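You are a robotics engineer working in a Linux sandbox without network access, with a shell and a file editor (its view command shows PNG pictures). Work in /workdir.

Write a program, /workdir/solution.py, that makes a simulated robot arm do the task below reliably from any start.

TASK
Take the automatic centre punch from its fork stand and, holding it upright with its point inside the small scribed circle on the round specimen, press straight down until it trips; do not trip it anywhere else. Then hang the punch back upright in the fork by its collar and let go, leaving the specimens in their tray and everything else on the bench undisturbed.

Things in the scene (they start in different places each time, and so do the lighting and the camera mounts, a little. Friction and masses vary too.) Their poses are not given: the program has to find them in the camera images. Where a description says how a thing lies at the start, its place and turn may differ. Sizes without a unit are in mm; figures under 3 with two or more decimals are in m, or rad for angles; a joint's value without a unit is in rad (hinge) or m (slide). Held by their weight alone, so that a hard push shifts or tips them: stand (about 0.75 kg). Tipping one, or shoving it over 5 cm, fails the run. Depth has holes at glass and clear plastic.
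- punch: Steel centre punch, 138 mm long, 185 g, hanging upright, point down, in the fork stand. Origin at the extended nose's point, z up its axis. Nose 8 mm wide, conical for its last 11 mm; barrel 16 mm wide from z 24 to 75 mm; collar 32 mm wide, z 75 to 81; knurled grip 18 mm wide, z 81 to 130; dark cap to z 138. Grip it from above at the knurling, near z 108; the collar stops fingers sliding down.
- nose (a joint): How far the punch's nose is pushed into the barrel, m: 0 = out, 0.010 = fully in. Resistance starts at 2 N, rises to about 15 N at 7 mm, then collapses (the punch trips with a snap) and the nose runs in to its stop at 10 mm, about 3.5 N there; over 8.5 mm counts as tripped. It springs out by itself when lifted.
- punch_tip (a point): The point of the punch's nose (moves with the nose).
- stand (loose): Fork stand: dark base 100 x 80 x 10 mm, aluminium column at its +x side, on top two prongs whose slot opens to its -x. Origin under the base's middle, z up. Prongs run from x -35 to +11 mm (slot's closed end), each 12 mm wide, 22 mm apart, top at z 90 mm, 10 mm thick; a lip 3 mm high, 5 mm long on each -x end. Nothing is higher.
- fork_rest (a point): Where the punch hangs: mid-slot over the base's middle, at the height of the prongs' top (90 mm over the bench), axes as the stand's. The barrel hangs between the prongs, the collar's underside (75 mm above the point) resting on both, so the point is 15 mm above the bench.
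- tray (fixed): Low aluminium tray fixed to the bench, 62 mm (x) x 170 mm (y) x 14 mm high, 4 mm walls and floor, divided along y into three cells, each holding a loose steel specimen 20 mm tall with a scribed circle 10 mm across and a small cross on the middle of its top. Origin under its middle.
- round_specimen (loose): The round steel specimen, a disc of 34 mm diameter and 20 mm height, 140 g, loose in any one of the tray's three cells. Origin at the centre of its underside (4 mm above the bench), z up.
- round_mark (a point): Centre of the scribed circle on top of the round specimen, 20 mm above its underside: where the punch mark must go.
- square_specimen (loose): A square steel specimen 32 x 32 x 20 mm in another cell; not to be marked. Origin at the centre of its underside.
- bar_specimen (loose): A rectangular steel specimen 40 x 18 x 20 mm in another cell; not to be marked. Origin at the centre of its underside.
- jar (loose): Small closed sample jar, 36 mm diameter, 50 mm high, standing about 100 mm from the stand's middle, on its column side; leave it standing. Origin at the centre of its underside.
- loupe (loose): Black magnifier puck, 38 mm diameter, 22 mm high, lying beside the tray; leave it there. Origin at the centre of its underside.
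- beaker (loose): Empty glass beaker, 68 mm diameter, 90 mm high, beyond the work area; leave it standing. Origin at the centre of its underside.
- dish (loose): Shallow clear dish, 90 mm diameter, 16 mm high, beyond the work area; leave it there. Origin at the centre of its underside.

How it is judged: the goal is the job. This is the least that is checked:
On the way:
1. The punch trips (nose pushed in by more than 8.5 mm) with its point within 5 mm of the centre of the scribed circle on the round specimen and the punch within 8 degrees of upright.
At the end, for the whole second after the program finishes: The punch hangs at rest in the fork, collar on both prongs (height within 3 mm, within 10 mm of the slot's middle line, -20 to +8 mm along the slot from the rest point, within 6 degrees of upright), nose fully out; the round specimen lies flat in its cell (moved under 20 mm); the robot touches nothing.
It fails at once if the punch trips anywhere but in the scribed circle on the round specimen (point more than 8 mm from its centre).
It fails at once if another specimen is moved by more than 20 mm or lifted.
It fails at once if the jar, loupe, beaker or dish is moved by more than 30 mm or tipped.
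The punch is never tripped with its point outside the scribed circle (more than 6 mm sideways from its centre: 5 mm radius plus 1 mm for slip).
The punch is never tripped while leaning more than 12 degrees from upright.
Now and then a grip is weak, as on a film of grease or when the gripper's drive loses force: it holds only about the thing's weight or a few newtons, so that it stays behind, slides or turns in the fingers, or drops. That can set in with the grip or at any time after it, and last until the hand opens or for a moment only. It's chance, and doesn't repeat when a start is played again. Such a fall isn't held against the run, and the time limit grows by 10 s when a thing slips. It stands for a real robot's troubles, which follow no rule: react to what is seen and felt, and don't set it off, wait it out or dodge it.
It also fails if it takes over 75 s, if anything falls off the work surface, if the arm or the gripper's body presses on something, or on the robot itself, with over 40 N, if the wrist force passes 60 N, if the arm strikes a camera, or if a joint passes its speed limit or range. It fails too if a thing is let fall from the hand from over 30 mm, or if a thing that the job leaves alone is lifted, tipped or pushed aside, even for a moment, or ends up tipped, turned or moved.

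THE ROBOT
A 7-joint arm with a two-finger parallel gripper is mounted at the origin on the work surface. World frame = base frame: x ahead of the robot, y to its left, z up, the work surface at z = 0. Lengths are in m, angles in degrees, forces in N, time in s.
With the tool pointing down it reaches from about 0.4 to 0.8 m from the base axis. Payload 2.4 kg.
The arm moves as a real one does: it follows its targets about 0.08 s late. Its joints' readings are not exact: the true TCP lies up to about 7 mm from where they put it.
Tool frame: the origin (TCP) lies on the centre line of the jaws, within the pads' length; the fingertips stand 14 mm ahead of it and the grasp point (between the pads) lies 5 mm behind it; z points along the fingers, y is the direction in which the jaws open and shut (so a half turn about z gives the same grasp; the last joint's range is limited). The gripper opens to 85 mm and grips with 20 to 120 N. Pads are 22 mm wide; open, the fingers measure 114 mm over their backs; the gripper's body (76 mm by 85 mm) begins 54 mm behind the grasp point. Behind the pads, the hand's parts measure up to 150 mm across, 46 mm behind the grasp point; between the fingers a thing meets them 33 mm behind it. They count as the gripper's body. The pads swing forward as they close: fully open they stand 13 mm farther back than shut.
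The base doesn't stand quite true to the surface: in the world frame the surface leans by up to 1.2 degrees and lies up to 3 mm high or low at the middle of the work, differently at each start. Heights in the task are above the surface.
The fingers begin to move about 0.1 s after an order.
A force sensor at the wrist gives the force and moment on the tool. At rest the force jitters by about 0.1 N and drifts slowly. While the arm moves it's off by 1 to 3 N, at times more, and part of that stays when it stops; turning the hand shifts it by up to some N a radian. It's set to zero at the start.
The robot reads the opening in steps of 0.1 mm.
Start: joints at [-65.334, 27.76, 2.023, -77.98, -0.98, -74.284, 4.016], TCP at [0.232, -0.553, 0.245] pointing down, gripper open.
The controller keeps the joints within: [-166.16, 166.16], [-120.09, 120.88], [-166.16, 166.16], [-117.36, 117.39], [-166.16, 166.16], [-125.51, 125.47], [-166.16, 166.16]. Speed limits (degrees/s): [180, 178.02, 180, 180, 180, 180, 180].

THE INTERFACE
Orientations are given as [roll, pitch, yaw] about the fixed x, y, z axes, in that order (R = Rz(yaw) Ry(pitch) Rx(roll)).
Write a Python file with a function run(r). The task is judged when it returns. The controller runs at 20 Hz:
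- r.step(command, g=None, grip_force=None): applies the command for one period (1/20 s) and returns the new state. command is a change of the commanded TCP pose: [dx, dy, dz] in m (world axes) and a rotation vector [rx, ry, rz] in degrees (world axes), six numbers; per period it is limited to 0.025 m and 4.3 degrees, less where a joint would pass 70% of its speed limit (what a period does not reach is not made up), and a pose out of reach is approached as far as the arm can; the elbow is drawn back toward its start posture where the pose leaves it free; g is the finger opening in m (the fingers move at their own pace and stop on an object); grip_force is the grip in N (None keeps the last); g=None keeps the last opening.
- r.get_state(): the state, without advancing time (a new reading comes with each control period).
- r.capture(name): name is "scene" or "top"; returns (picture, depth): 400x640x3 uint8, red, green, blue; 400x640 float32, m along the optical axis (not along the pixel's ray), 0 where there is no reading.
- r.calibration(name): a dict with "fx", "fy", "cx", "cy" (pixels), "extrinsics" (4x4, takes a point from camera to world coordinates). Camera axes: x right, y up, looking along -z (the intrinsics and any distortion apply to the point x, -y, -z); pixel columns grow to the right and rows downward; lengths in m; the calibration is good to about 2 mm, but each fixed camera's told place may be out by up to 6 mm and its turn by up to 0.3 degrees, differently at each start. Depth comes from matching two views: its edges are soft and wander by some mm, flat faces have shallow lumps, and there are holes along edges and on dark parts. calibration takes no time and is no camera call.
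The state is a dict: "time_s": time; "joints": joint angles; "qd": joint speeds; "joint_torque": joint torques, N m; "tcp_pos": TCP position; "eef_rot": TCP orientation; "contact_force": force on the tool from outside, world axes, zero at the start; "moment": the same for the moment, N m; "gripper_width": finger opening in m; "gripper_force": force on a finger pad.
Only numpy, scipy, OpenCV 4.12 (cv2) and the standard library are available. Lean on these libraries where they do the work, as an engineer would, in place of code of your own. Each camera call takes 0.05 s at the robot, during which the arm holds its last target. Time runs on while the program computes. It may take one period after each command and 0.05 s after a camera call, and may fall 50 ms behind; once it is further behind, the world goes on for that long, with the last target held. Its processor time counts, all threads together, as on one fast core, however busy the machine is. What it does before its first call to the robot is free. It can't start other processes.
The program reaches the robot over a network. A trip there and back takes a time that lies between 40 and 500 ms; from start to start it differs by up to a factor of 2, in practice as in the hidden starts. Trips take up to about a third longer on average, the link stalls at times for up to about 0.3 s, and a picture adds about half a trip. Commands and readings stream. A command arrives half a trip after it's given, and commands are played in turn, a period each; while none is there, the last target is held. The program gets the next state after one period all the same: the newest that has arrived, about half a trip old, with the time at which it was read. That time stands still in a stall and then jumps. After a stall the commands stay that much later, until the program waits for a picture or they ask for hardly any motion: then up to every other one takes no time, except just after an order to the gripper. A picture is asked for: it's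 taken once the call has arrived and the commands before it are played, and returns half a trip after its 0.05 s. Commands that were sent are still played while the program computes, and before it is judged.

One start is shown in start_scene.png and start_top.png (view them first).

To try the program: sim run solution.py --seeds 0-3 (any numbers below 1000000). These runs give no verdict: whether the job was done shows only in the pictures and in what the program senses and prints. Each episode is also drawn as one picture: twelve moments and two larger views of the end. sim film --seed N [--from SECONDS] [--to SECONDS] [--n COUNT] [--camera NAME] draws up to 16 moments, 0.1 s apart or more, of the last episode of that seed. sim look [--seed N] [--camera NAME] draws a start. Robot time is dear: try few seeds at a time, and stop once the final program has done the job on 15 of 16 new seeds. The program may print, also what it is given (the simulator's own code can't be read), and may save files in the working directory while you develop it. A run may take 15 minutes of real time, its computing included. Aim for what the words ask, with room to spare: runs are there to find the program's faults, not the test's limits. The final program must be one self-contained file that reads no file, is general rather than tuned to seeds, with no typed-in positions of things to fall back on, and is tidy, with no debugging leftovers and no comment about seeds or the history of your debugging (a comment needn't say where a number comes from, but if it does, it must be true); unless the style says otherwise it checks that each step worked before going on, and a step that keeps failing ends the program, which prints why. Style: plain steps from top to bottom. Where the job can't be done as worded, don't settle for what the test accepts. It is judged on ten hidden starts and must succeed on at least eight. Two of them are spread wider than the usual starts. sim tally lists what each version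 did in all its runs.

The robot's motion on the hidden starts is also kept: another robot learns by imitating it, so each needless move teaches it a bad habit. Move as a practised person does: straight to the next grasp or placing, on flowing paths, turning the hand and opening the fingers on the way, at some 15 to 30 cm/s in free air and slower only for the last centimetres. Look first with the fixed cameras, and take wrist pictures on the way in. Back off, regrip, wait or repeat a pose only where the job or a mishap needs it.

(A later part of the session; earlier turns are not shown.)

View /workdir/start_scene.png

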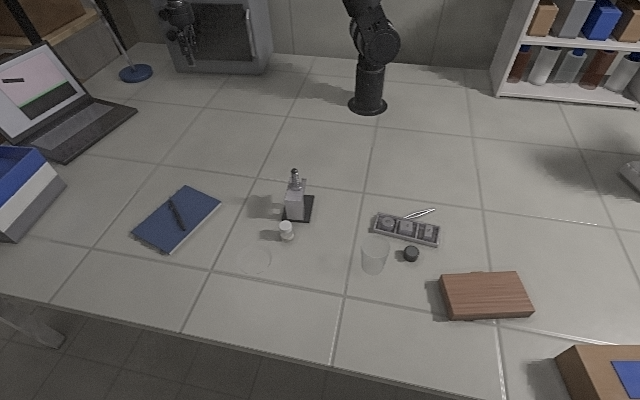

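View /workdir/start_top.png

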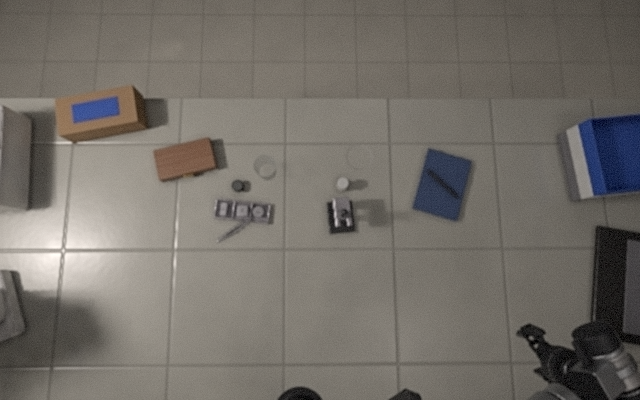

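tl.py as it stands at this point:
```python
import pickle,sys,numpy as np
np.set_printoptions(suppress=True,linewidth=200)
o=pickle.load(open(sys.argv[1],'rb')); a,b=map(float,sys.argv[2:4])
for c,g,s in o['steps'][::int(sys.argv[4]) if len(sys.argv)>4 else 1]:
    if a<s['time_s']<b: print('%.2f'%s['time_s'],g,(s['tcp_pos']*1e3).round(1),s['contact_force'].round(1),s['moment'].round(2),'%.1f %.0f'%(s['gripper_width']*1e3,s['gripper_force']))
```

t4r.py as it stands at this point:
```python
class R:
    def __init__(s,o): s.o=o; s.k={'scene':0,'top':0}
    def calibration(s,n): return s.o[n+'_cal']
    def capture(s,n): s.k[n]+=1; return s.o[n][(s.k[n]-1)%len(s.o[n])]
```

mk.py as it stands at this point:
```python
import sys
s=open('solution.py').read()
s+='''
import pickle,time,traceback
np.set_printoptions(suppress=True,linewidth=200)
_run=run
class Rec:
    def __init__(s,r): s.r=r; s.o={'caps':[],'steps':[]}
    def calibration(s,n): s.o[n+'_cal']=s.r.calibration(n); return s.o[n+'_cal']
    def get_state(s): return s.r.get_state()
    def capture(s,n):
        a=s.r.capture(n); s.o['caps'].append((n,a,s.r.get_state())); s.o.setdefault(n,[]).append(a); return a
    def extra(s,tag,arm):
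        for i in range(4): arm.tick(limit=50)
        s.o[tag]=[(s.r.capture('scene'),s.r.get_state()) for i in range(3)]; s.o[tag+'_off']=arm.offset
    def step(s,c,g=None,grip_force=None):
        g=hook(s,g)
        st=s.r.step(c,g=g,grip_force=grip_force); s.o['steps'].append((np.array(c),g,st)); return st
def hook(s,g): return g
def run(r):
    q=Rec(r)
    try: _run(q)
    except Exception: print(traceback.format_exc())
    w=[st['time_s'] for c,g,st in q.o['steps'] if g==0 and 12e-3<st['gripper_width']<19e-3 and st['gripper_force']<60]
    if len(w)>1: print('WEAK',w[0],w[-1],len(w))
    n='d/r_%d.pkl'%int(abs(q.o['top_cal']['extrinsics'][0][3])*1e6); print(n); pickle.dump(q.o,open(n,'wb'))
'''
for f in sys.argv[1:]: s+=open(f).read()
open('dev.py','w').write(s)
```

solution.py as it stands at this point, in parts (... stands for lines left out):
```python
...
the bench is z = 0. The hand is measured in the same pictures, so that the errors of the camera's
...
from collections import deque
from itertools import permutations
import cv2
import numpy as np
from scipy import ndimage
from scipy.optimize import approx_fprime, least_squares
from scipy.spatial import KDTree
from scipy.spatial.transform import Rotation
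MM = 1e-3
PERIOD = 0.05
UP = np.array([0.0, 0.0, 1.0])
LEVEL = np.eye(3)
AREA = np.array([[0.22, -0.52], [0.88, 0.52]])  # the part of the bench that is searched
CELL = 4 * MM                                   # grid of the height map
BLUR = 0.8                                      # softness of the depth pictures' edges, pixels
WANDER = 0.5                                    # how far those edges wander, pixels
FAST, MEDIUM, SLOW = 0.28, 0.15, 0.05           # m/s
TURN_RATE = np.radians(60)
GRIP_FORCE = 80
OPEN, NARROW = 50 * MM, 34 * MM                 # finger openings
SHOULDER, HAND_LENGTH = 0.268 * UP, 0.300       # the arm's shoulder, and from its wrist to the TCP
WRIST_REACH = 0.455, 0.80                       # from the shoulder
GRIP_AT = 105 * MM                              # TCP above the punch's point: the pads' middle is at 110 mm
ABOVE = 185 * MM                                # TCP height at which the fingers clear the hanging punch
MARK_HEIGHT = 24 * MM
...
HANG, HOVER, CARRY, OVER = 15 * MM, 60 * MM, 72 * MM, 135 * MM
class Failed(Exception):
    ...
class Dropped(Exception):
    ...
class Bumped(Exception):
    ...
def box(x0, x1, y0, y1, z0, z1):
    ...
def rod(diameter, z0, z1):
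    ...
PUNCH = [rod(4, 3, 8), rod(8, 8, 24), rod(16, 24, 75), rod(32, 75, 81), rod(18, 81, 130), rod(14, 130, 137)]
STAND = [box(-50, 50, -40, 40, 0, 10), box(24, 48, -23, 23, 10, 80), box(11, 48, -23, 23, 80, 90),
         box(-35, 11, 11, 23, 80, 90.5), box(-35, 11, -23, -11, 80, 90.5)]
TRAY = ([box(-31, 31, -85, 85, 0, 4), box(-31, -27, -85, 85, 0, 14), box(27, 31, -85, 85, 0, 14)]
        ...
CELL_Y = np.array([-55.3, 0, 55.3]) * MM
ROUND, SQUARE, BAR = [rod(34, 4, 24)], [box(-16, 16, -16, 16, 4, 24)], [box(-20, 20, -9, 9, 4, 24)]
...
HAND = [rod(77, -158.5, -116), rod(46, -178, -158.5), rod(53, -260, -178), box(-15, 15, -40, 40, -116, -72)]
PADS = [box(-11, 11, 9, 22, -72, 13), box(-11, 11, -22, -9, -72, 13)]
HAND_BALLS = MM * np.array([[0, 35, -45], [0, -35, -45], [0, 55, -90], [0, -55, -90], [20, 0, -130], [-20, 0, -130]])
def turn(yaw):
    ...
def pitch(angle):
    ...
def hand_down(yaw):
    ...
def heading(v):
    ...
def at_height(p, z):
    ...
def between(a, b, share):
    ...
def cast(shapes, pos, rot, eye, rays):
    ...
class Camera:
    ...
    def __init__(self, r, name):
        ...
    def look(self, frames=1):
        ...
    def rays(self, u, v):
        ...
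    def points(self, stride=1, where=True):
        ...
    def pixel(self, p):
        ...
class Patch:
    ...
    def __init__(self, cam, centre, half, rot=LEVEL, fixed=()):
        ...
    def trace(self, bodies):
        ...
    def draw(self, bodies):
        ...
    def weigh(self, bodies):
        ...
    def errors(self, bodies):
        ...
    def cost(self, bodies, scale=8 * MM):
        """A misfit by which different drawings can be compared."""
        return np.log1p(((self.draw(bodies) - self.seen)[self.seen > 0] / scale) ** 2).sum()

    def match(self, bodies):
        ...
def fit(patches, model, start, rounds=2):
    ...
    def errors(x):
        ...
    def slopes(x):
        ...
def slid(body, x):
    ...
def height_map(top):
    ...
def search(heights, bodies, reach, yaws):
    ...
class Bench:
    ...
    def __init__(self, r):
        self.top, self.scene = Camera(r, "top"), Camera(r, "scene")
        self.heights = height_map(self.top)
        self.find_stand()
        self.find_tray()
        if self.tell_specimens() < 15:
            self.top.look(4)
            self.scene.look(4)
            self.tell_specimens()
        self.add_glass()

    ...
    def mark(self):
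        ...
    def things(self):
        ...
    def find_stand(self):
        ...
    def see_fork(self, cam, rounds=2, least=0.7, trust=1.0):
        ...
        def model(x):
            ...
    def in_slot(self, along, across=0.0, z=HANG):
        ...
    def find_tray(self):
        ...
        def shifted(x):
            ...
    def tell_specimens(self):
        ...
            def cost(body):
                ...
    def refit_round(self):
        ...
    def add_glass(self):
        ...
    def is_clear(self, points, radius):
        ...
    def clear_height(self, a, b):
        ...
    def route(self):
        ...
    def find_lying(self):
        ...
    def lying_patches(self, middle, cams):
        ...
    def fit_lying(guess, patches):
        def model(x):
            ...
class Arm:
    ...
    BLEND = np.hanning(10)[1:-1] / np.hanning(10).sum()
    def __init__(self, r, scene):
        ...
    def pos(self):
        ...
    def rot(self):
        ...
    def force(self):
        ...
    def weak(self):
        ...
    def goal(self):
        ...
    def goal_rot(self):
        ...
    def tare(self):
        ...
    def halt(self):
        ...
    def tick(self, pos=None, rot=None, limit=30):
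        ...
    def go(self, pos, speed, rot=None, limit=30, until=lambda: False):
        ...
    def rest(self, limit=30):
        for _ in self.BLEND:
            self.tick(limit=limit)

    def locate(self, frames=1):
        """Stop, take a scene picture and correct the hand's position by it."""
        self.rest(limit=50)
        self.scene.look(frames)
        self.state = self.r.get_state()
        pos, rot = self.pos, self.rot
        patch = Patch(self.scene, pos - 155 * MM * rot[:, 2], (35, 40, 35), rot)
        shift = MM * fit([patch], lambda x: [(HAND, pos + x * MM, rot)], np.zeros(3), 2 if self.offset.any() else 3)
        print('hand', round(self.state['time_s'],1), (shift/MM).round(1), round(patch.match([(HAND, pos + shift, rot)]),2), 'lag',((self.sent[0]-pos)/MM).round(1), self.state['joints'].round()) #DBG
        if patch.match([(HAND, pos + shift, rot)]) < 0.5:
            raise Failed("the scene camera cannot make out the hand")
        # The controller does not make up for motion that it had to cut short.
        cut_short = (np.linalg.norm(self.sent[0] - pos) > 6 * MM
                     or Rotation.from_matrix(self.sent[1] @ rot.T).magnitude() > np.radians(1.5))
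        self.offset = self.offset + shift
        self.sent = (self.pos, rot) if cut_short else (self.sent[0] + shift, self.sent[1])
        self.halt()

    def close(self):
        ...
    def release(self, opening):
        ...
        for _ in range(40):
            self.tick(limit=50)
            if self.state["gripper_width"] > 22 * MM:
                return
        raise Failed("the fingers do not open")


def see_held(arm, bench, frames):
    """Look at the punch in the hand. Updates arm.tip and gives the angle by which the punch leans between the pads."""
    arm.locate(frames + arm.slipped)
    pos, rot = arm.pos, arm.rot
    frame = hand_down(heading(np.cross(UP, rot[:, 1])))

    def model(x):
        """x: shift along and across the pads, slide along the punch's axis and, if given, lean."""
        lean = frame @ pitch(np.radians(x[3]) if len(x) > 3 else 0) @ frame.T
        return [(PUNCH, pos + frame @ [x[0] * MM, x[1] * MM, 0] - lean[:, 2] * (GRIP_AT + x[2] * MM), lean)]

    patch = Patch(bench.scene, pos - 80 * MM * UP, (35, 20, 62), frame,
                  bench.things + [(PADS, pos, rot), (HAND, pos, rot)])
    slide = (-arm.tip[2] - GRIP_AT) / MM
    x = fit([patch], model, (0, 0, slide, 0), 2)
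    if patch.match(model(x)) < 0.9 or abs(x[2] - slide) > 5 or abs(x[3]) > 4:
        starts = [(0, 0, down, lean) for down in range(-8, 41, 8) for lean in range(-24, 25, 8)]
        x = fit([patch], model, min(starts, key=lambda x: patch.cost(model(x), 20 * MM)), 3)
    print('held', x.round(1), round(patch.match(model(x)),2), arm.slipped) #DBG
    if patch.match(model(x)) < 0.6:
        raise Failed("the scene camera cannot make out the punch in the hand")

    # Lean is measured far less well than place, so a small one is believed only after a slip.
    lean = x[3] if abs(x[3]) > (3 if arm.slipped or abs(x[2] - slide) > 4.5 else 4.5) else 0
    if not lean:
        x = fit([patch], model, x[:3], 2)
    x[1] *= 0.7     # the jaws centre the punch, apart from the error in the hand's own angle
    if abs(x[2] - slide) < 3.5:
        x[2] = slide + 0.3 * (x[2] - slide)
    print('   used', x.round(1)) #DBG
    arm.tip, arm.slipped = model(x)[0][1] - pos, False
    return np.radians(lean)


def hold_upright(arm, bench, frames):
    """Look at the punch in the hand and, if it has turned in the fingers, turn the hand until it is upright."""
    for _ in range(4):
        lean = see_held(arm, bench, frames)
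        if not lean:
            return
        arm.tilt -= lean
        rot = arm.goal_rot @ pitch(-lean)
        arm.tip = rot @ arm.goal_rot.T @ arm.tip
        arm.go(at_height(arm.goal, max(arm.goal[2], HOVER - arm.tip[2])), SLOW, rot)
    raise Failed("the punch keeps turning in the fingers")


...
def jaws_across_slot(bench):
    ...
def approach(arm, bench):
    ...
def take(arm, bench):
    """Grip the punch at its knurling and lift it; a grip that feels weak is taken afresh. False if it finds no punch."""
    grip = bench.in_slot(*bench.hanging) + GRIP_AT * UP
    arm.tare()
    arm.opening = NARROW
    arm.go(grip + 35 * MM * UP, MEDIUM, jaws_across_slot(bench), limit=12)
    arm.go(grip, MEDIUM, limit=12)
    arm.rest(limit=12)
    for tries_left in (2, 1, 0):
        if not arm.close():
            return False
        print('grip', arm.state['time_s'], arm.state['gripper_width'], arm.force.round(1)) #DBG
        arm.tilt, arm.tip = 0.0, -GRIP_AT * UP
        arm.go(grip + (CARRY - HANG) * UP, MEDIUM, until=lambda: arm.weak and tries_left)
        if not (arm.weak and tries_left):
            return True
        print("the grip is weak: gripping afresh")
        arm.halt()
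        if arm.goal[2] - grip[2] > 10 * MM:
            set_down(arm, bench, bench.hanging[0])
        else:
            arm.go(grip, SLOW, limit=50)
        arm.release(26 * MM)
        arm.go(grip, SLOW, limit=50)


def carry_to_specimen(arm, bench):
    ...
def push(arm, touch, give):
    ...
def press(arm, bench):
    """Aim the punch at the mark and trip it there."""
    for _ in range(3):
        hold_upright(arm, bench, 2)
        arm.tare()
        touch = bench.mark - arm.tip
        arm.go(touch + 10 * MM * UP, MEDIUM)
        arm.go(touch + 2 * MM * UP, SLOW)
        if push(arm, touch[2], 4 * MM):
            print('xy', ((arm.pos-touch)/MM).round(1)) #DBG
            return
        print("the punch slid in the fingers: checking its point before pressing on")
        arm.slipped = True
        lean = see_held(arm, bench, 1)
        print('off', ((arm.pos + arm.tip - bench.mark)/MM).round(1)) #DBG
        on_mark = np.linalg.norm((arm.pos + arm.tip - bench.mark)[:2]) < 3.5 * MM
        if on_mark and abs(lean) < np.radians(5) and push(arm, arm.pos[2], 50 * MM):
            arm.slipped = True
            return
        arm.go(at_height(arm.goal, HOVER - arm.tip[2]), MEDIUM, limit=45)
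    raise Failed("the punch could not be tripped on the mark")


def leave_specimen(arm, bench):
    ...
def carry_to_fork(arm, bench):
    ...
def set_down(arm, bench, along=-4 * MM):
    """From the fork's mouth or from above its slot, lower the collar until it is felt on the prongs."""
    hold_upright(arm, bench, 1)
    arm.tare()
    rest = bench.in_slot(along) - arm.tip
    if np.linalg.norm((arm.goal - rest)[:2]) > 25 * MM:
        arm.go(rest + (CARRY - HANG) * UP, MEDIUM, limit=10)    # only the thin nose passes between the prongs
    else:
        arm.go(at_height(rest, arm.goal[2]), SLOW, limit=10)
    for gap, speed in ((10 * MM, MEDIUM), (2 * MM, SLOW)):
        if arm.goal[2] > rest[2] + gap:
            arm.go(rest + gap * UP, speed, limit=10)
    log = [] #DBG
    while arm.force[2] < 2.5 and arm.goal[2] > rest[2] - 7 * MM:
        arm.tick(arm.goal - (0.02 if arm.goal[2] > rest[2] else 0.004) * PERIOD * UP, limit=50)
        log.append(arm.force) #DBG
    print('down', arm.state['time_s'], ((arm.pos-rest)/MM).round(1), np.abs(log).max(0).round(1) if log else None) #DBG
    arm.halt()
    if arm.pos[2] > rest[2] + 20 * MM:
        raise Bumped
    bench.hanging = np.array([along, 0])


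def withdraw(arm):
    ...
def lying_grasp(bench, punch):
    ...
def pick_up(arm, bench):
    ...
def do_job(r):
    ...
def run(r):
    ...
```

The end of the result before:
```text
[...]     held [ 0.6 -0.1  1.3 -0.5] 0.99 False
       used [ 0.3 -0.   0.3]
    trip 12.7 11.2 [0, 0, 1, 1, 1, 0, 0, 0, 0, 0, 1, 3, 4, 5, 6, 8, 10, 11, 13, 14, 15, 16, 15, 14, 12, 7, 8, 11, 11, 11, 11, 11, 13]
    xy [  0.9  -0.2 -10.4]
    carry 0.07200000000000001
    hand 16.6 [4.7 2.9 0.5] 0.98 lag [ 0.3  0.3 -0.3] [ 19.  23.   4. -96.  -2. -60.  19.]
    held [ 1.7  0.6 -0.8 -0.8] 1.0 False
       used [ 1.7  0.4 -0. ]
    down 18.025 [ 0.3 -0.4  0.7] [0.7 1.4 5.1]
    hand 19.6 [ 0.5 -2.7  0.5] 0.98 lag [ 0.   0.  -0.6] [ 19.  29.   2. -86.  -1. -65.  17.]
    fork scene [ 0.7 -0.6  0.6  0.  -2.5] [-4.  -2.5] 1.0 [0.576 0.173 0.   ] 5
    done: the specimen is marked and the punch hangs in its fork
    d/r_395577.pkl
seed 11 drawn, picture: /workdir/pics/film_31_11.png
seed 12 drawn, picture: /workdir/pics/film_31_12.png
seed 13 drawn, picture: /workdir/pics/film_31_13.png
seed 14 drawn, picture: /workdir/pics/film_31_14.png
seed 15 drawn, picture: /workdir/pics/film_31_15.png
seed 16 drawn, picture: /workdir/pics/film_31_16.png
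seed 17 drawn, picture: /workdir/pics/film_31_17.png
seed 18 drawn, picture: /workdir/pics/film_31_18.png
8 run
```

```bash
cd /workdir; python3 tl.py d/r_427973.pkl 5.6 10.8 2; cat > t7.py <<'E'
import pickle,glob,io,contextlib
import solution as S
from solution import *
from t4r import R
np.set_printoptions(suppress=True,linewidth=200)
B={}
for f in glob.glob('d/[rght]_*.pkl')+glob.glob('old/r_*'):
    if f[-10:] in B: continue
    with contextlib.redirect_stdout(io.StringIO()): B[f[-10:]]=Bench(R(pickle.load(open(f,'rb'))))
T=[]
for k,b in B.items():
    o=pickle.load(open(glob.glob('*/?_'+k)[0],'rb')); im=np.mean([a[0] for a in o['top'][:2]],0).astype(np.uint8)
    g=np.mgrid[-32:32:.5,-32:32:.5]*MM; col=[]
    for sp in b.specimens[:2]:
        uv=np.float32(b.top.pixel(sp[1]+.024*UP+np.dstack([g[0],g[1],0*g[0]])@b.tray[2].T)); a=cv2.remap(im,uv,None,cv2.INTER_CUBIC).mean(-1); col.append(np.clip((a/a[40:88,40:88].mean()-.6)*330,0,255))
    T.append(np.vstack(col))
while len(T)%10: T.append(T[0]*0)
cv2.imwrite('pics/o.png',np.vstack([np.hstack(T[i:i+10]) for i in range(0,len(T),10)]))
for S.BLUR in(.8,1.):
 for scale in(4,8,16):
  for debias in(0,1):
    M=[]
    for b in B.values():
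        m=np.zeros(2)
        for i in(0,1):
            pos=b.specimens[i][1]; rot=b.tray[2]
            P=[Patch(c,pos+.02*UP,(27,26,4),rot,[b.tray]) for c in(b.top,b.scene)]
            def cost(body):
                out=[]
                for p in P:
                    e=(p.draw([body])-p.seen)[p.seen>0]; e=e-debias*np.median(e); out.append(np.log1p((e/scale/MM)**2).sum())
                return np.array(out)
            cr=cost((ROUND,pos,rot)); cs=min((cost((SQUARE,pos,turn(a)@rot)) for a in np.radians(range(0,90,10))),key=sum)
            m+=(cs-cr)*(1-2*i)
        M.append(m)
    M=np.array(M); t=M.sum(1); print(S.BLUR,scale,debias,(M.mean(0)/M.std(0)).round(1),round(t.mean()/t.std(),2),round(t.min()/t.mean(),2),round(t.mean()))
E
python3 t7.py
```

View /workdir/pics/o.png

```text
5.69 0.0 [ 455.4 -165.   120.1] [-0.7  0.2  0.2] [ 0.07  0.01 -0.01] 18.2 0
5.79 0.0 [ 455.8 -165.3  120.3] [-0.8 -0.3  1.9] [ 0.05  0.06 -0.  ] 16.2 78
5.88 0.0 [ 455.9 -165.3  120.3] [-1.2 -0.1  3.8] [ 0.09  0.13 -0.01] 16.2 78
5.92 0.0 [ 455.9 -165.3  120.3] [-1.1 -0.3  3.9] [0.1  0.12 0.01] 16.2 78
6.08 0.0 [ 455.8 -165.2  119.9] [-0.4 -0.6  1.3] [-0.06  0.   -0.01] 17.6 13
6.18 0.0 [ 455.9 -165.3  119.9] [-0.6 -0.2  0.7] [-0.01  0.05 -0.03] 17.6 13
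6.29 0.0 [ 455.6 -164.9  120.1] [-0.4 -0.3 -1. ] [-0.01 -0.02 -0.02] 17.6 13
6.37 0.0 [ 455.  -164.6  121.6] [-0.1 -0.3 -1.8] [ 0.04 -0.01 -0.02] 17.6 12
6.47 0.0 [ 454.6 -164.9  129.8] [-0.4 -0.3 -1.1] [ 0.04  0.   -0.01] 17.6 9
7.53 0.0 [ 455.6 -165.5  138. ] [-0.2 -0.9  1. ] [-0.05 -0.05 -0.  ] 17.3 13
7.64 0.0 [ 455.6 -165.5  138. ] [-0.1 -0.9  1.1] [-0.04 -0.05  0.  ] 17.3 13
7.74 0.0 [ 455.6 -165.4  137.9] [-0.3 -1.1  1. ] [-0.07 -0.04 -0.02] 17.3 13
7.84 0.0 [ 455.6 -165.   137.8] [-0.3 -0.7  0.9] [-0.02 -0.04 -0.02] 17.3 13
7.94 0.0 [ 455.6 -165.   137.7] [-0.4 -0.7  1.3] [-0.06 -0.04  0.01] 17.3 13
8.04 0.0 [ 455.5 -164.5  137.3] [-0.2 -0.8  1.4] [-0.05 -0.03 -0.01] 17.3 14
8.14 0.0 [ 455.5 -164.2  136.6] [-0.3 -1.   1.4] [-0.04  0.01 -0.02] 17.4 13
8.25 0.0 [ 455.7 -164.2  136.1] [-0.5 -0.7  1.2] [-0.01  0.01 -0.01] 17.4 13
8.33 0.0 [ 455.7 -164.2  135.8] [-0.5 -0.6  1.2] [ 0.01  0.02 -0.01] 17.4 13
8.45 0.0 [ 455.8 -164.2  135.3] [-0.8 -0.4  1.2] [ 0.03  0.01 -0.02] 17.4 13
8.54 0.0 [ 455.9 -164.2  135. ] [-0.7 -0.3  1.2] [ 0.07  0.02 -0.02] 17.4 13
8.65 0.0 [ 455.9 -164.2  134.6] [-0.6 -0.2  1.4] [ 0.07  0.01 -0.02] 17.4 13
8.75 0.0 [ 456.  -164.2  134.2] [-0.6  0.   1.2] [ 0.1  -0.   -0.02] 17.4 13
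8.84 0.0 [ 456.  -164.2  133.8] [-0.4  0.2  1.3] [ 0.12  0.02 -0.  ] 17.4 13
8.95 0.0 [ 456.  -164.2  133.4] [-0.7  0.1  1.3] [ 0.14 -0.   -0.03] 17.5 13
9.04 0.0 [ 456.  -164.2  133. ] [-0.2 -0.1  1.3] [ 0.14  0.01 -0.  ] 17.5 13
9.14 0.0 [ 456.  -164.2  132.6] [-0.5 -0.1  1.4] [ 0.14  0.   -0.01] 17.5 13
9.25 0.026000000000000002 [ 456.  -164.3  132.2] [-0.5  0.2  1.4] [ 0.13 -0.01 -0.02] 17.5 13
9.33 0.026000000000000002 [ 456.  -164.3  131.9] [-0.5  0.1  1.3] [ 0.13 -0.   -0.02] 17.5 13
9.44 0.026000000000000002 [ 456.  -164.3  131.5] [-0.5  0.   1.2] [ 0.12 -0.01 -0.02] 17.5 13
9.53 0.026000000000000002 [ 455.9 -164.3  131.3] [-0.5 -0.5  0.2] [-0.01 -0.01 -0.02] 24.5 0
9.64 0.026000000000000002 [ 455.9 -164.4  131.3] [-0.5 -0.3  0.1] [ 0.01  0.   -0.03] 26.0 0
9.74 0.026000000000000002 [ 456.  -164.4  131.4] [-0.4 -0.4  0.2] [ 0.01 -0.02 -0.01] 26.0 0
9.84 0.026000000000000002 [ 456.1 -164.3  131.4] [-0.4 -0.5  0.2] [-0.   -0.   -0.02] 26.0 0
9.93 0.0 [ 456.  -164.3  131.2] [-0.5 -0.4  0.2] [ 0.01 -0.01 -0.  ] 26.0 0
10.05 0.0 [ 456.7 -164.6  129.7] [-0.6 -0.   0.4] [-0.    0.01 -0.02] 26.0 0
10.14 0.0 [ 457.6 -165.   126.9] [-0.4 -0.2  0.4] [-0.   -0.01 -0.02] 26.0 0
10.24 0.0 [ 457.1 -165.   122.1] [-1.6  2.7  1.5] [ 0.38  0.1  -0.02] 18.8 1
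10.34 0.0 [ 457.8 -165.7  121.7] [-5.2  3.4 37.7] [ 0.74  0.93 -0.  ] 16.2 77
10.44 0.0 [ 457.8 -165.7  121.7] [-6.6  4.7 43.7] [ 0.99  1.23 -0.01] 16.2 78
10.55 0.0 [ 457.8 -165.7  121.7] [-6.3  4.4 43.2] [ 0.94  1.19 -0.02] 16.2 78
10.64 0.0 [ 457.8 -165.7  121.7] [-6.3  4.3 41.7] [ 0.9   1.17 -0.02] 16.2 78
10.73 0.0 [ 457.8 -165.7  121.7] [-5.9  3.7 37.3] [ 0.85  1.08 -0.02] 16.2 77
0.8 4 0 [3.7 2.3] 3.25 0.31 133
0.8 4 1 [3.5 2.5] 3.97 0.5 130
0.8 8 0 [3.6 2.3] 3.19 0.3 59
0.8 8 1 [4.1 2.4] 3.92 0.49 57
0.8 16 0 [3.5 2.2] 3.1 0.29 20
0.8 16 1 [4.  2.4] 3.79 0.49 19
1.0 4 0 [3.6 2.2] 3.13 0.27 127
1.0 4 1 [4.4 2.5] 3.9 0.46 123
1.0 8 0 [3.4 2.2] 3.07 0.26 54
1.0 8 1 [4.4 2.4] 3.86 0.47 52
1.0 16 0 [3.2 2.2] 2.98 0.25 18
1.0 16 1 [4.2 2.3] 3.76 0.47 17
[ WARN:0@12.459] global loadsave.cpp:1063 imwrite_ Unsupported depth image for selected encoder is fallbacked to CV_8U.
```

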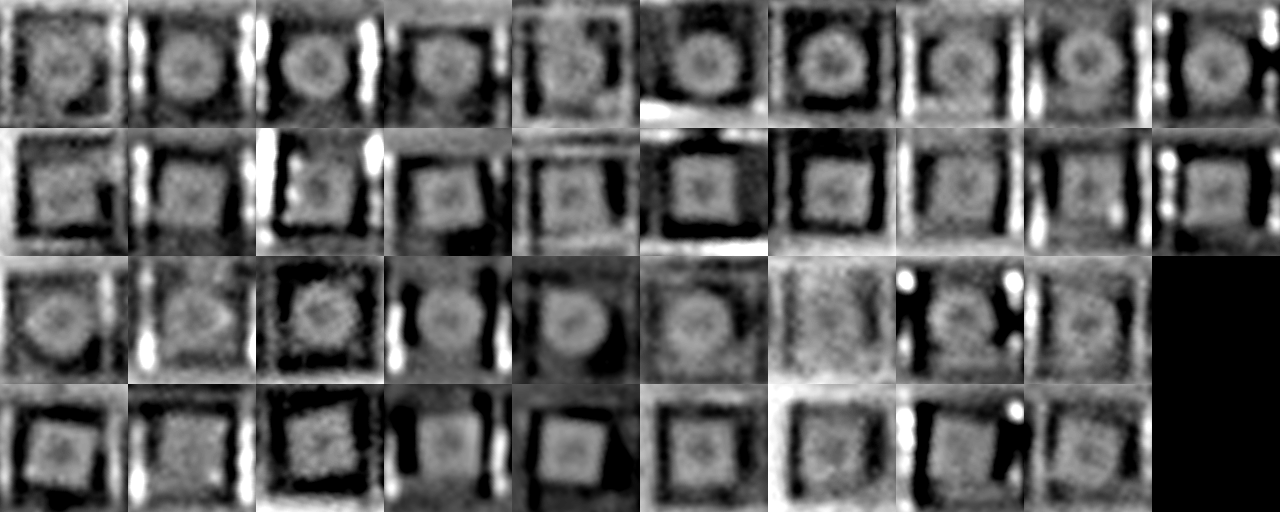

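```bash
cd /workdir; python3 - <<'E'
s=open('solution.py').read()
def rep(a,b):
    global s
    assert s.count(a)==1,(a,s.count(a)); s=s.replace(a,b)
rep('''        return np.log1p(((self.draw(bodies) - self.seen)[self.seen > 0] / scale) ** 2).sum()
''','''        error = (self.draw(bodies) - self.seen)[self.seen > 0]
        return np.log1p(((error - np.median(error)) / scale) ** 2).sum() if error.size else 0.0
''')
rep("self.tell_specimens() < 15","self.tell_specimens() < 20")
rep('''        for _ in self.BLEND:
            self.tick(limit=limit)
''','''        """Let the command catch up with the goal."""
        while any(pose is not self.goal for pose, _ in self.goals):
            self.tick(limit=limit)
''')
rep("any(pose is not self.goal for pose, _ in self.goals)","any(pos is not self.goal for pos, _ in self.goals)")
rep('''        self.rest(limit=50)
        self.scene.look''','''        self.rest(limit=50)
        self.tick(limit=50)
        self.scene.look''')
rep('''        arm.release(26 * MM)
        arm.go(grip, SLOW, limit=50)
''','''        arm.release(26 * MM)
        if arm.goal[2] > grip[2] + 1 * MM or arm.goal[2] < grip[2] - 1 * MM:
            arm.go(grip, SLOW, limit=50)
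        arm.rest()
'''.replace("arm.goal[2] > grip[2] + 1 * MM or arm.goal[2] < grip[2] - 1 * MM","np.linalg.norm(arm.goal - grip) > 0.5 * MM"))
rep('''    lean = x[3] if abs(x[3]) > (3 if arm.slipped or abs(x[2] - slide) > 4.5 else 4.5) else 0
''','''    slipped = arm.slipped or abs(x[2] - slide) > 6
    lean = x[3] if abs(x[3]) > (3 if slipped else 4.5) else 0
''')
rep('''    if abs(x[2] - slide) < 3.5:
''','''    if not slipped:
''')
rep('''    hold_upright(arm, bench, 1)
''','''    hold_upright(arm, bench, 2)
''')
rep("    arm.locate(frames + arm.slipped)","    arm.locate(3 if arm.slipped else 2)")
s=s.replace("see_held(arm, bench, frames)","see_held(arm, bench)").replace("see_held(arm, bench, 1)","see_held(arm, bench)").replace("hold_upright(arm, bench, frames)","hold_upright(arm, bench)").replace("hold_upright(arm, bench, 2)","hold_upright(arm, bench)")
rep('''        arm.go(rest + (CARRY - HANG) * UP, MEDIUM, limit=10)    # only the thin nose passes between the prongs
    else:
        arm.go(at_height(rest, arm.goal[2]), SLOW, limit=10)
    for gap, speed in ((10 * MM, MEDIUM), (2 * MM, SLOW)):
''','''        arm.go(at_height(arm.goal, min(arm.goal[2], rest[2] + CARRY - HANG)), MEDIUM, limit=10)
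        arm.go(rest + 14 * MM * UP, MEDIUM, limit=10)   # slanting in, the round barrel is guided by the prongs
    elif arm.pos[2] < rest[2] + 3 * MM:                 # it has stayed on the prongs
        return
    elif arm.goal[2] > rest[2] + 55 * MM:               # from above, feel whether the barrel's flat end goes in
        arm.go(rest + 62 * MM * UP, MEDIUM, limit=10)
        arm.go(rest + 48 * MM * UP, SLOW, limit=10)
        for _ in range(14):
            arm.tick(limit=8)
    for gap, speed in ((14 * MM, MEDIUM), (2 * MM, SLOW)):
''')
rep("if arm.goal[2] > rest[2] + gap:","if arm.goal[2] > rest[2] + gap + 1 * MM:")
rep("        arm.go(at_height(arm.goal, min(arm.goal[2], rest[2] + CARRY - HANG)), MEDIUM, limit=10)\n","        if arm.goal[2] > rest[2] + CARRY - HANG + 5 * MM:\n            arm.go(at_height(arm.goal, rest[2] + CARRY - HANG), MEDIUM, limit=10)\n")
rep("    if arm.pos[2] > rest[2] + 20 * MM:\n        raise Bumped\n","    if arm.pos[2] > rest[2] + 20 * MM:\n        raise Bumped\n")
open('solution.py','w').write(s)
E
cat > h_drop.py <<'E'

def hook(s,g):
    # opens the fingers once, part-way through a carry
    st=s.o['steps']
    if not hasattr(s,'n'):
        s.n=0; s.at=30+int(abs(s.o['top_cal']['extrinsics'][0][3])*1e6)%14
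    if g==0 or s.n>=s.at: s.n+=1
    return 0.024 if s.at<=s.n<s.at+7 else g
E
python3 mk.py h_drop.py; sim run dev.py --seeds 19-22 | grep -v 'fork top'
```

```text
seed 19: ran (48.4 s, 0.97 s of it while the program computed)
  peaks (forces smoothed over 0.04 s; joint_speed as a share of its limit): {'wrist_N': 20.1, 'joint_speed': 0.53}
  printed:
    fork scene [-8.7 -0.6 -2.9 -1.3  0.5] [-0.9 -1. ] 0.99 [0.516 0.139 0.   ] 1
    mark [ 0.5831 -0.2378  0.024 ] (1, 2, 0) 65
    hand 5.5 [-5.  -1.1  0.8] 0.98 lag [-0.3  1.2 -1.2] [  4.  19.  18. -99.  -6. -62.  23.]
    fork scene [ 0.4 -0.3  0.3 -0.2  0.7] [-1.2 -0.4] 1.0 [0.516 0.138 0.   ] 1
    grip 6.8167 0.016224 [ 0.1 -0.1 -1.6]
    carry 0.07200000000000001
    the punch slipped out of the fingers
    hand 10.2 [-1.1 -0.7  1.1] 0.98 lag [-0.1  0.1 -1.2] [ -5.  23.  -2. -94.   2. -62.  -9.]
    fork scene [ 0.2 -0.6  0.4  1.7  2.5] [0.7 1.7] 0.02 [0.516 0.138 0.   ] 2
    lying [-2.8  2.7  4.2  0.6 -1.9] [ 0.498 -0.2    0.029] [-0.44  0.88 -0.17] [np.float64(0.89), np.float64(0.89)]
    hand 13.5 [-0.2  1.1  0.1] 1.0 lag [-0.3  0.6 -0.9] [  14.   31.  -16. -107.   -7.  -47.   70.]
    lying [ 0.3 -0.2 -0.7  2.6  3.2] [ 0.501 -0.198  0.032] [-0.47  0.85 -0.23] [np.float64(0.93)]
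    hand 17.4 [-0.4 -1.1 -0.4] 0.99 lag [ 0.2  0.5 -1.2] [  17.   20.  -19. -105.  -11.  -58.   68.]
    fork scene [ 0.5 -0.4 -0.6  2.4  5.8] [1.4 5. ] 0.02 [0.516 0.138 0.   ] 1
    lying [-4.2  4.1  4.2  0.2  0. ] [ 0.431 -0.063  0.001] [ 0.43 -0.89  0.17] [np.float64(0.74), np.float64(0.97)]
    hand 20.2 [-1.   1.2  0.9] 0.99 lag [-0.2  0.2 -0.5] [-23.  40.  -1. -86.  15. -70.  33.]
    lying [-0.6 -0.6  0.3  1.  -0.8] [ 0.429 -0.065  0.001] [ 0.44 -0.88  0.19] [np.float64(0.96)]
    hand 25.4 [ 2.4  1.5 -0.9] 0.93 lag [-0.2  1.  -1.3] [ 48.  37.  -8. -92. -47. -86. 134.]
    held [ 0.2 -3.5  8.9 -1.7] 0.93 True
       used [-2.3 -1.9 10.1]
    down 28.3083 [ 0.  -0.7 -0.2] [0.6 0.9 3.7]
    hand 30.3 [ 1.7 -0.1 -0.4] 0.95 lag [-0.1  0.4 -1.4] [ 57.  44. -16. -88. -40. -85. 135.]
    fork scene [ 0.3  0.1  0.3  1.5 -1.4] [-2.5 -1.4] 0.99 [0.516 0.139 0.   ] 1
    hand 32.8 [-1.4 -1.9  0.6] 0.98 lag [ 0.4  0.3 -0.9] [ 17.  22.   1. -96.  -0. -62.  17.]
    fork scene [-0.9 -0.4  0.   0.6 -0. ] [-1.9 -1.4] 0.99 [0.515 0.138 0.   ] 1
    grip 34.1167 0.016224 [0.1 0.3 3.8]
    carry 0.07200000000000001
    hand 37.6 [-2.4 -0.8  0.6] 0.96 lag [ 0.   0.1 -0.9] [-18.  36.  -2. -77.   2. -66. -22.]
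    held [ 1.1  1.   0.5 -1.4] 1.0 False
       used [1.  0.4 0.1]
    trip 39.65 11.3 [0, 1, 1, 1, 1, 0, -1, -1, -1, 0, 0, 1, 4, 5, 6, 8, 10, 11, 12, 14, 15, 15, 16, 15, 15, 14, 13, 11, 8, 8, 10, 10, 11, 13]
    xy [  0.8  -1.  -10. ]
    carry 0.07200000000000001
    hand 43.8 [1.9 2.  0. ] 0.98 lag [-0.2  0.8 -1. ] [  18.   16.    2. -105.   -0.  -58.   20.]
    held [ 1.8  0.1  3.7 -3.8] 0.99 False
       used [1.5 0.2 0.6]
    down 45.3 [ 0.5 -0.7  0.8] [0.8 0.5 5.6]
    hand 46.9 [ 0.1 -1.  -0.6] 0.95 lag [-0.2  0.4 -1.4] [ 18.  22.  -0. -95.   1. -61.  17.]
    fork scene [-0.2 -0.4  0.1  1.1 -2. ] [-2.9 -2. ] 0.99 [0.515 0.138 0.   ] 2
    done: the specimen is marked and the punch hangs in its fork
    d/r_415036.pkl
seed 20: ran (42.58 s, 1.04 s of it while the program computed)
  peaks (forces smoothed over 0.04 s; joint_speed as a share of its limit): {'wrist_N': 14.1, 'joint_speed': 0.55}
  printed:
    fork scene [ 0.8  5.7 -3.7  0.9  0. ] [-1.3  0.6] 1.0 [0.405 0.291 0.   ] 27
    mark [ 0.5012 -0.3349  0.024 ] (0, 1, 2) 44
    hand 5.4 [-0.6 -1.9 -1.1] 0.98 lag [-0.6  1.1 -1.2] [  23.   16.   21. -106.   -8.  -59.   22.]
    fork scene [-0.9  0.1 -0.2 -0.   0.4] [-1.3  1. ] 1.0 [0.404 0.291 0.   ] 26
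    grip 6.7417 0.016224 [-0.1  0.7  0.8]
    carry 0.07200000000000001
    the punch slipped out of the fingers
    hand 10.2 [-3.5 -3.5  0.3] 0.98 lag [-0.3  0.5 -1.1] [   6.   13.  -11. -109.    2.  -57.  -32.]
    fork scene [  0.5   0.4  -0.5 -11.5   3. ] [-12.8   3.8] 0.04 [0.405 0.292 0.   ] 26
    lying [-3.8  1.6  5.3 -1.7 -9.6] [ 0.5   -0.011  0.019] [-0.03 -1.   -0.04] [np.float64(0.78), np.float64(0.99)]
    hand 14.2 [-1.4 -1.1  0.3] 0.95 lag [-0.2  0.1 -0.5] [-28.  40.  -3. -89.  32. -70.  45.]
    lying [ 0.4  0.5 -0.4  1.7 -2.2] [ 0.498 -0.011  0.015] [-0. -1. -0.] [np.float64(0.99)]
    hand 19.7 [ 6.4  3.1 -1.7] 0.97 lag [-0.6  1.3 -1.6] [ 62.  33.   5. -99. -51. -92. 142.]
    held [ 3.2 -1.2 10.  -0.8] 0.98 True
       used [ 3.  -1.2  9.8]
    down 22.2917 [ 0.2 -0.7  0.7] [0.6 0.4 2.8]
    hand 24.0 [1.4 0.5 0.6] 0.96 lag [-0.1  0.6 -1.7] [ 79.  41. -12. -93. -41. -88. 140.]
    fork scene [-0.1  0.4 -0.6  1.5 -1.9] [-2.5 -1.9] 1.0 [0.405 0.292 0.   ] 26
    hand 26.5 [-2.6  0.3  1.2] 0.97 lag [ 0.3  0.5 -0.9] [  42.   19.   -1. -101.   -1.  -60.   16.]
    fork scene [ 0.3 -0.4  0.1  0.   0.3] [-2.5 -1.5] 1.0 [0.405 0.291 0.   ] 26
    grip 27.7917 0.016224 [-1.6  0.7  5.1]
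    carry 0.07200000000000001
    hand 31.8 [-6.2 -3.3  1.2] 0.98 lag [-0.2 -0.4 -0.8] [-23.  33. -10. -83.   6. -64. -60.]
    held [-1.6  0.8  1.7 -2.2] 0.95 False
       used [-1.6  0.5  0.5]
    trip 33.6083 11.1 [1, 1, 1, 1, 0, 0, 0, 0, 0, 0, 0, 0, 3, 4, 6, 8, 9, 11, 13, 14, 15, 16, 16, 16, 15, 14, 12, 9, 5, 11]
    xy [  0.3  -0.8 -11.4]
    carry 0.07200000000000001
    hand 38.3 [ 5.8  3.9 -1.6] 0.98 lag [-0.2  0.9 -0.9] [  37.   13.    6. -111.   -3.  -56.   19.]
    held [ 0.4  0.9 -0.4 -2.7] 0.96 False
       used [ 0.4  2.  -0.2]
    down 39.725 [ 0.4 -0.5  0.7] [0.4 0.5 7.8]
    hand 41.1 [ 0.7 -0.5  0.3] 0.98 lag [-0.1  0.5 -1.4] [  41.   19.    0. -102.   -1.  -59.   16.]
    fork scene [ 0.9 -1.6  0.3 -0.   0.1] [-4.   0.1] 1.0 [0.406 0.29  0.   ] 26
    done: the specimen is marked and the punch hangs in its fork
    WEAK 6.6417 27.7417 4
    d/r_413097.pkl
seed 21: ran (23.51 s, 0.63 s of it while the program computed)
  peaks (forces smoothed over 0.04 s; joint_speed as a share of its limit): {'wrist_N': 21.53, 'joint_speed': 0.26}
  printed:
    fork scene [-9.6 -5.2  0.1 -0.1  0.2] [-1.9  1.2] 1.0 [ 0.48 -0.09  0.  ] -22
    mark [0.5989 0.3592 0.024 ] (0, 1, 2) 51
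    hand 4.3 [-5.1 -5.   2.6] 0.97 lag [ 0.9  1.2 -0.6] [ -16.   16.   12. -103.   -4.  -62.   20.]
    fork scene [ 0.3 -0.1 -0.3  0.5 -1.2] [-1.5 -0. ] 0.99 [ 0.481 -0.09   0.   ] -23
    grip 5.6417 0.016224 [ 0.1  0.2 -1.9]
    the grip is weak: gripping afresh
    hand 6.8 [-0.2  0.3 -0.9] 0.98 lag [-0.3  0.4 -1.2] [  -9.   21.    5. -105.   -3.  -55.   19.]
    held [ 1.3 -0.4  1.5 -0.1] 0.99 True
       used [ 1.3 -0.3  1.5]
    down 8.3583 [ 0.1 -0.5 -1.6] [0.6 0.3 8.8]
    grip 9.6083 0.016224 [-0.1 -0.1  1.7]
    carry 0.07200000000000001
    hand 13.2 [3.3 1.4 3. ] 0.98 lag [ 0.1  0.2 -1.3] [ 28.  45.  11. -61.  -8. -76.  60.]
    held [ 1.8 -0.6  2.5  0.3] 0.99 False
       used [ 1.8 -0.4  0.8]
    trip 15.2 11.2 [1, 1, 1, 1, 0, -1, -1, -1, 0, 0, 2, 3, 4, 6, 8, 9, 10, 12, 13, 14, 15, 16, 15, 15, 15, 15, 14, 13, 11, 7, 11, 11, 11, 12]
    xy [ 0.9 -0.  -9.9]
    carry 0.07200000000000001
    hand 19.3 [-3.2 -1.6 -0.9] 0.98 lag [-0.2 -0.  -1.1] [   5.   14.  -10. -109.    2.  -59.   17.]
    held [ 3.5 -2.7  0.7 -1.8] 1.0 False
       used [ 3.4 -2.7  0.7]
    down 20.5417 [ 0.5 -0.3  2.4] [ 0.9  0.7 11.6]
    hand 22.1 [-0.2 -0.6 -0.7] 0.97 lag [-0.3  0.2 -1.1] [  -0.   19.   -7. -100.    2.  -62.   15.]
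    fork scene [-0.2  0.6 -0.4 -4.  -0.9] [-8.  -0.9] 1.0 [ 0.48  -0.089  0.   ] -23
    done: the specimen is marked and the punch hangs in its fork
    WEAK 5.8917 9.5583 19
    d/r_448856.pkl
seed 22: ran (11.21 s, 0.63 s of it while the program computed)
  peaks (forces smoothed over 0.04 s; joint_speed as a share of its limit): {'wrist_N': 5.36, 'joint_speed': 0.18}
  printed:
    fork scene [-5.9  8.  -1.  -2.  -0.3] [-3.6 -0. ] 0.98 [ 0.491 -0.236  0.   ] 24
    mark [0.6503 0.1688 0.024 ] (0, 2, 1) 76
    hand 4.0 [-9.6 -0.1 -1.1] 0.98 lag [1.  0.8 0.2] [-34.  22.  15. -96.  -7. -63. -40.]
    fork scene [-0.6 -0.5  0.6  1.1  0.1] [-2.5  0.1] 0.99 [ 0.491 -0.237  0.   ] 24
    grip 5.4917 0.016224 [-0.1 -0.3  0.9]
    carry 0.07200000000000001
    the punch slipped out of the fingers
    hand 9.2 [ 1.5 -0.7  1. ] 0.98 lag [-0.1  0.4 -0.3] [ -6.  20.   3. -98.  -2. -62. -26.]
    fork scene [-0.1 -0.6  1.4 -0.4  6.9] [-3.6  7. ] 0.01 [ 0.491 -0.237  0.   ] 25
    lying [-3.5 -0.3  6.1  0.7 -3.4] [ 0.375 -0.176  0.028] [-0.41  0.9  -0.15] [np.float64(0.89), np.float64(0.97)]
    stopped: the fallen punch lies where the hand cannot get at it
    d/r_409589.pkl
seed 19 drawn, picture: /workdir/pics/film_35_19.png
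seed 20 drawn, picture: /workdir/pics/film_35_20.png
seed 21 drawn, picture: /workdir/pics/film_35_21.png
seed 22 drawn, picture: /workdir/pics/film_35_22.png
4 run
```

View /workdir/pics/film_35_19.png

View /workdir/pics/film_35_22.png

```bash
cd /workdir; python3 tl.py d/r_415036.pkl 13.5 17.4 3;  python3 tl.py d/r_448856.pkl 5.5 7
```

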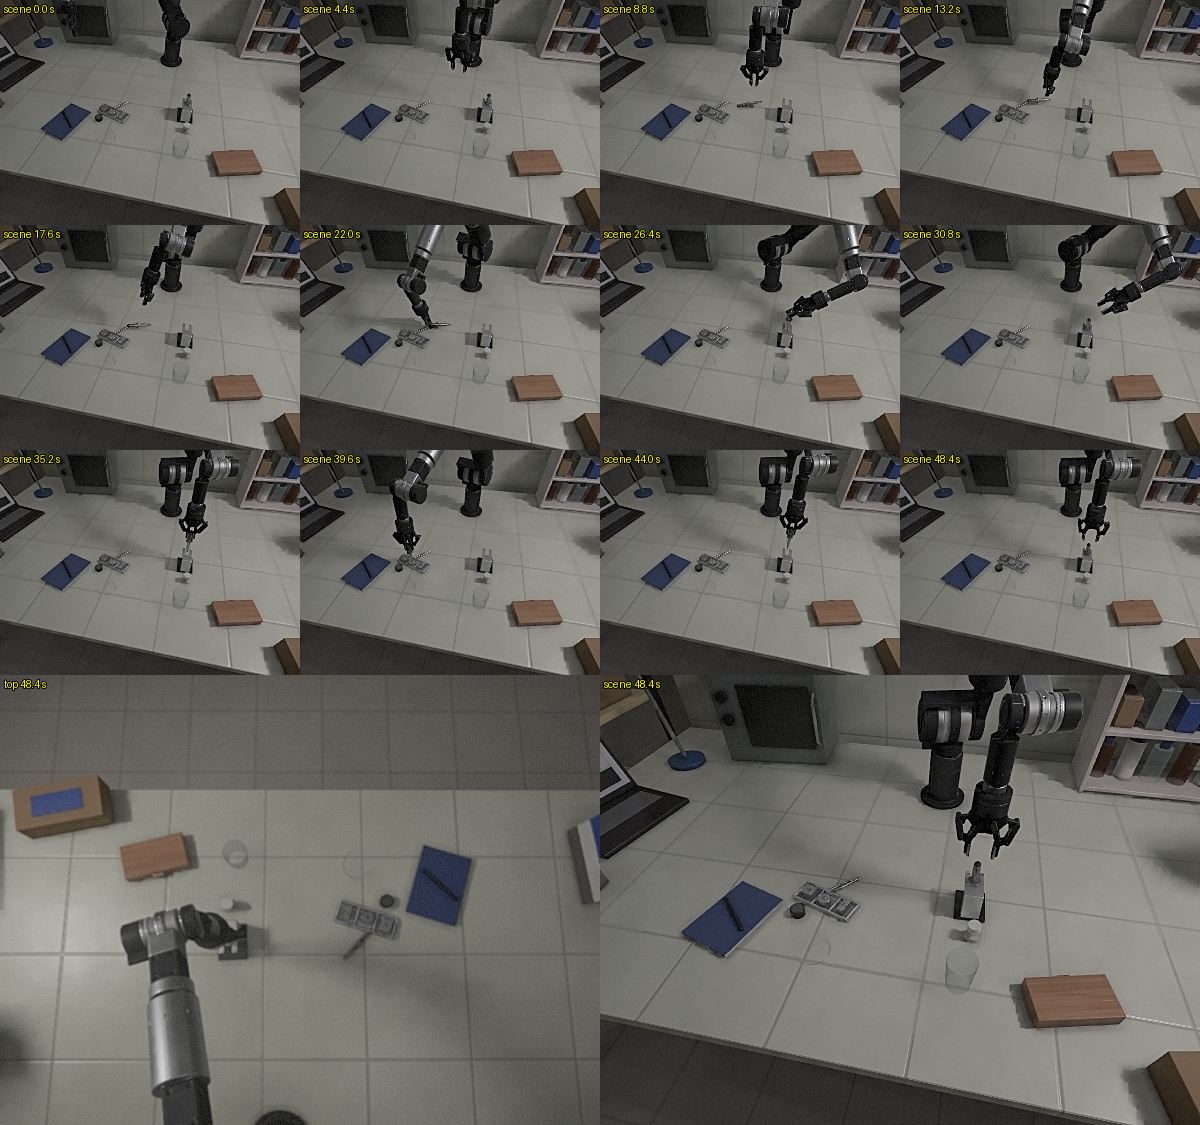

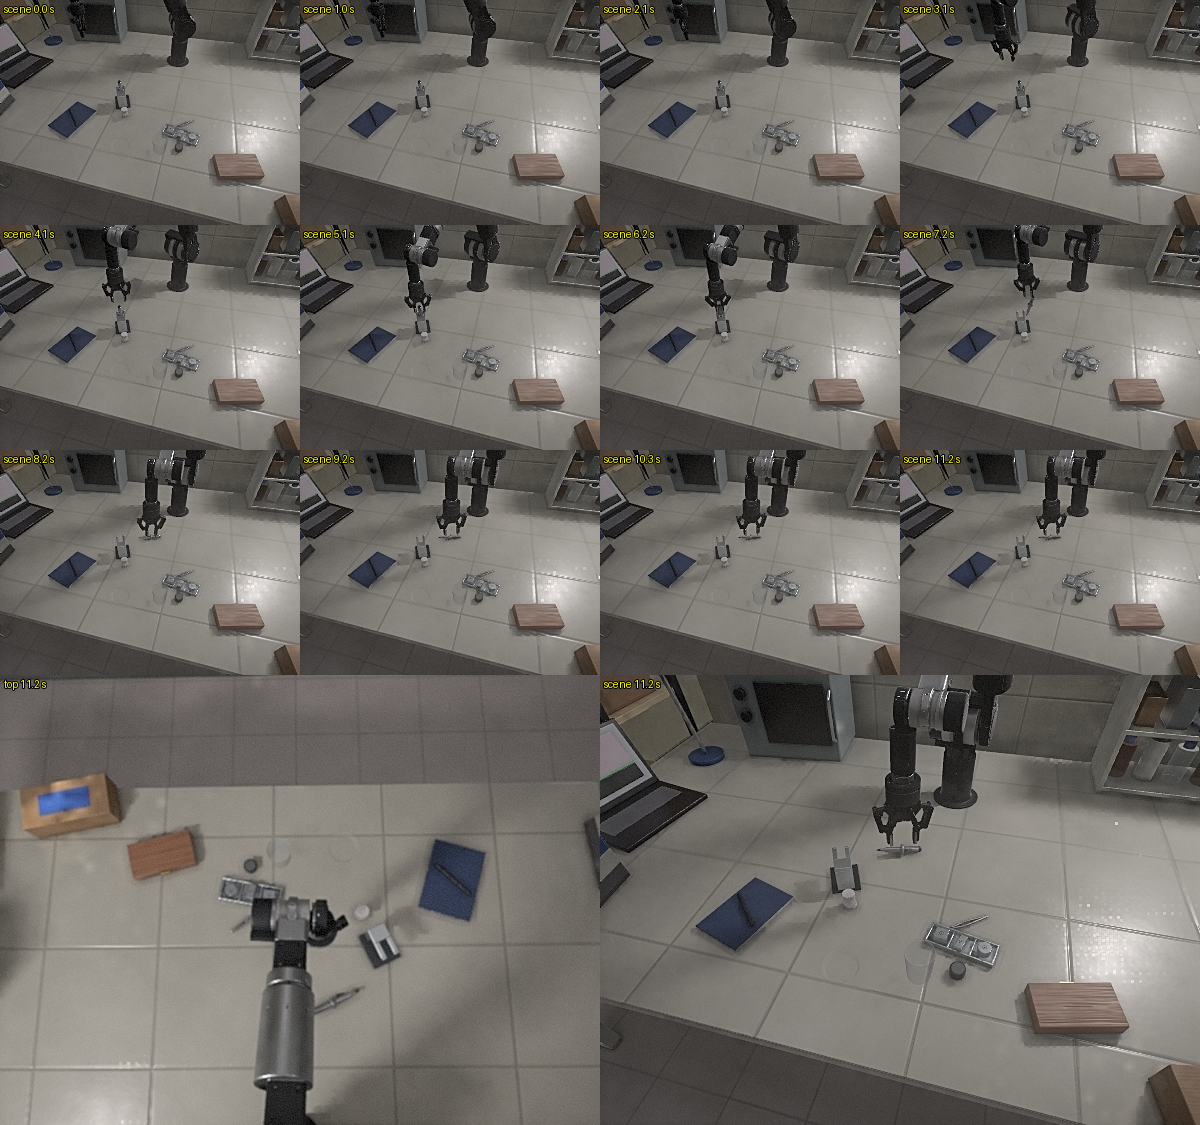

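```text
13.62 0.034 [460.  -83.8  78.8] [-0.1  0.1 -0.4] [ 0.14 -0.03 -0.01] 50.0 0
13.77 0.034 [459.8 -83.7  78.8] [-0.2  0.1 -0.2] [ 0.14 -0.04  0.01] 50.0 0
13.92 0.034 [460.2 -83.7  78.3] [-0.   0.1 -0.1] [ 0.14 -0.04  0.02] 43.0 0
14.06 0.034 [460.5 -85.1  70.1] [0.7 0.6 0.2] [ 0.15 -0.05  0.01] 34.0 0
14.21 0.034 [457.3 -89.9  49.1] [-0.   0.3 -0.3] [ 0.17 -0.02 -0.  ] 34.0 0
14.37 0.034 [454.  -94.2  30.4] [-0.7 -0.4 -0.7] [ 0.18 -0.01 -0.01] 34.0 0
14.52 0.0 [454.7 -95.8  23.3] [-0.2  0.2 -0.2] [ 0.18 -0.02  0.01] 34.0 0
14.67 0.0 [455.  -96.6  21.1] [-0.1 -0.  -0.4] [ 0.17 -0.01 -0.01] 34.0 0
14.79 0.0 [454.9 -97.2  21.1] [-0.2 -0.  -0.2] [ 0.15 -0.01  0.01] 31.6 0
14.97 0.0 [455.  -97.6  21.2] [0.1 1.6 6.1] [ 0.12 -0.06  0.03] 11.1 77
15.12 0.05 [455.  -97.6  21.2] [0.  1.3 5.5] [ 0.07 -0.04  0.01] 11.1 77
15.27 0.05 [455.  -97.6  21.2] [0.  1.4 5.7] [ 0.07 -0.03  0.01] 11.1 77
15.41 0.05 [455.  -97.6  21.2] [0.1 1.4 5.6] [ 0.05 -0.03  0.02] 11.1 77
15.56 0.05 [454.8 -97.7  21. ] [-0.1  0.2 -0.1] [ 0.17 -0.02  0.  ] 30.6 0
15.72 0.05 [454.7 -97.8  20.9] [-0.2  0.2 -0.1] [ 0.17 -0.01  0.  ] 49.9 0
15.86 0.05 [454.7 -97.8  20.9] [-0.1  0.1 -0.2] [ 0.16 -0.01  0.01] 50.0 0
16.02 0.05 [453.9 -97.9  22. ] [ 0.3  0.3 -1.3] [ 0.19 -0.03 -0.02] 50.0 0
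16.17 0.05 [451.8 -99.   35.9] [ 0.   0.3 -1.4] [ 0.19 -0.01  0.01] 50.0 0
16.31 0.05 [453.1 -99.1  58.5] [-0.4  0.2 -0.4] [ 0.17 -0.02 -0.01] 50.0 0
16.46 0.05 [453.1 -99.2  81.8] [-0.2 -0.4 -0.1] [ 0.18 -0.02  0.01] 50.0 0
16.61 0.05 [452.8 -99.4 104.8] [ 0.7  0.4 -0.5] [ 0.17 -0.02 -0.  ] 50.0 0
16.76 0.05 [452.6 -99.7 127.8] [ 0.4 -0.2 -0.3] [ 0.17 -0.01 -0.01] 50.0 0
16.92 0.05 [452.4 -99.9 152. ] [-0.1  0.  -0.6] [ 0.18 -0.01 -0.  ] 50.0 0
5.54 0.0 [485.6 -82.9 124.2] [-0.2  0.4 -0. ] [-0.   -0.01 -0.01] 23.2 0
5.59 0.0 [485.8 -82.9 124.5] [-2.   0.8  7.6] [0.12 0.36 0.  ] 16.4 70
5.64 0.0 [486.1 -82.9 124.6] [-0.2  0.3 -1.7] [0.01 0.   0.01] 16.2 78
5.69 0.0 [486.1 -82.8 124.6] [-1.1  0.4  2.2] [ 0.04  0.17 -0.01] 16.2 78
5.74 0.0 [486.2 -82.9 124.6] [-0.6  0.4  1. ] [0.03 0.1  0.01] 16.2 78
5.79 0.0 [486.3 -82.9 124.6] [-0.7  0.2  1.7] [0.05 0.12 0.03] 16.2 78
5.84 0.0 [486.4 -82.9 124.6] [-0.8  0.2  1.8] [0.04 0.13 0.01] 16.2 78
5.89 0.0 [486.3 -82.8 124.4] [-0.2 -0.  -0.7] [-0.03 -0.03 -0.01] 17.1 34
5.93 0.0 [486.4 -82.8 124.5] [-0.3  0.1 -2.7] [ 0.   -0.01 -0.01] 17.2 30
6.85 0.0 [486.7 -82.8 136.4] [-0.4  0.1 -2.2] [ 0.01 -0.    0.01] 17.2 29
6.91 0.0 [486.7 -82.8 136.3] [-0.4  0.1 -2.3] [-0.01 -0.01 -0.  ] 17.2 29
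6.95 0.0 [486.7 -82.8 136.3] [-0.4  0.  -2.2] [0.01 0.   0.  ] 17.2 29
```

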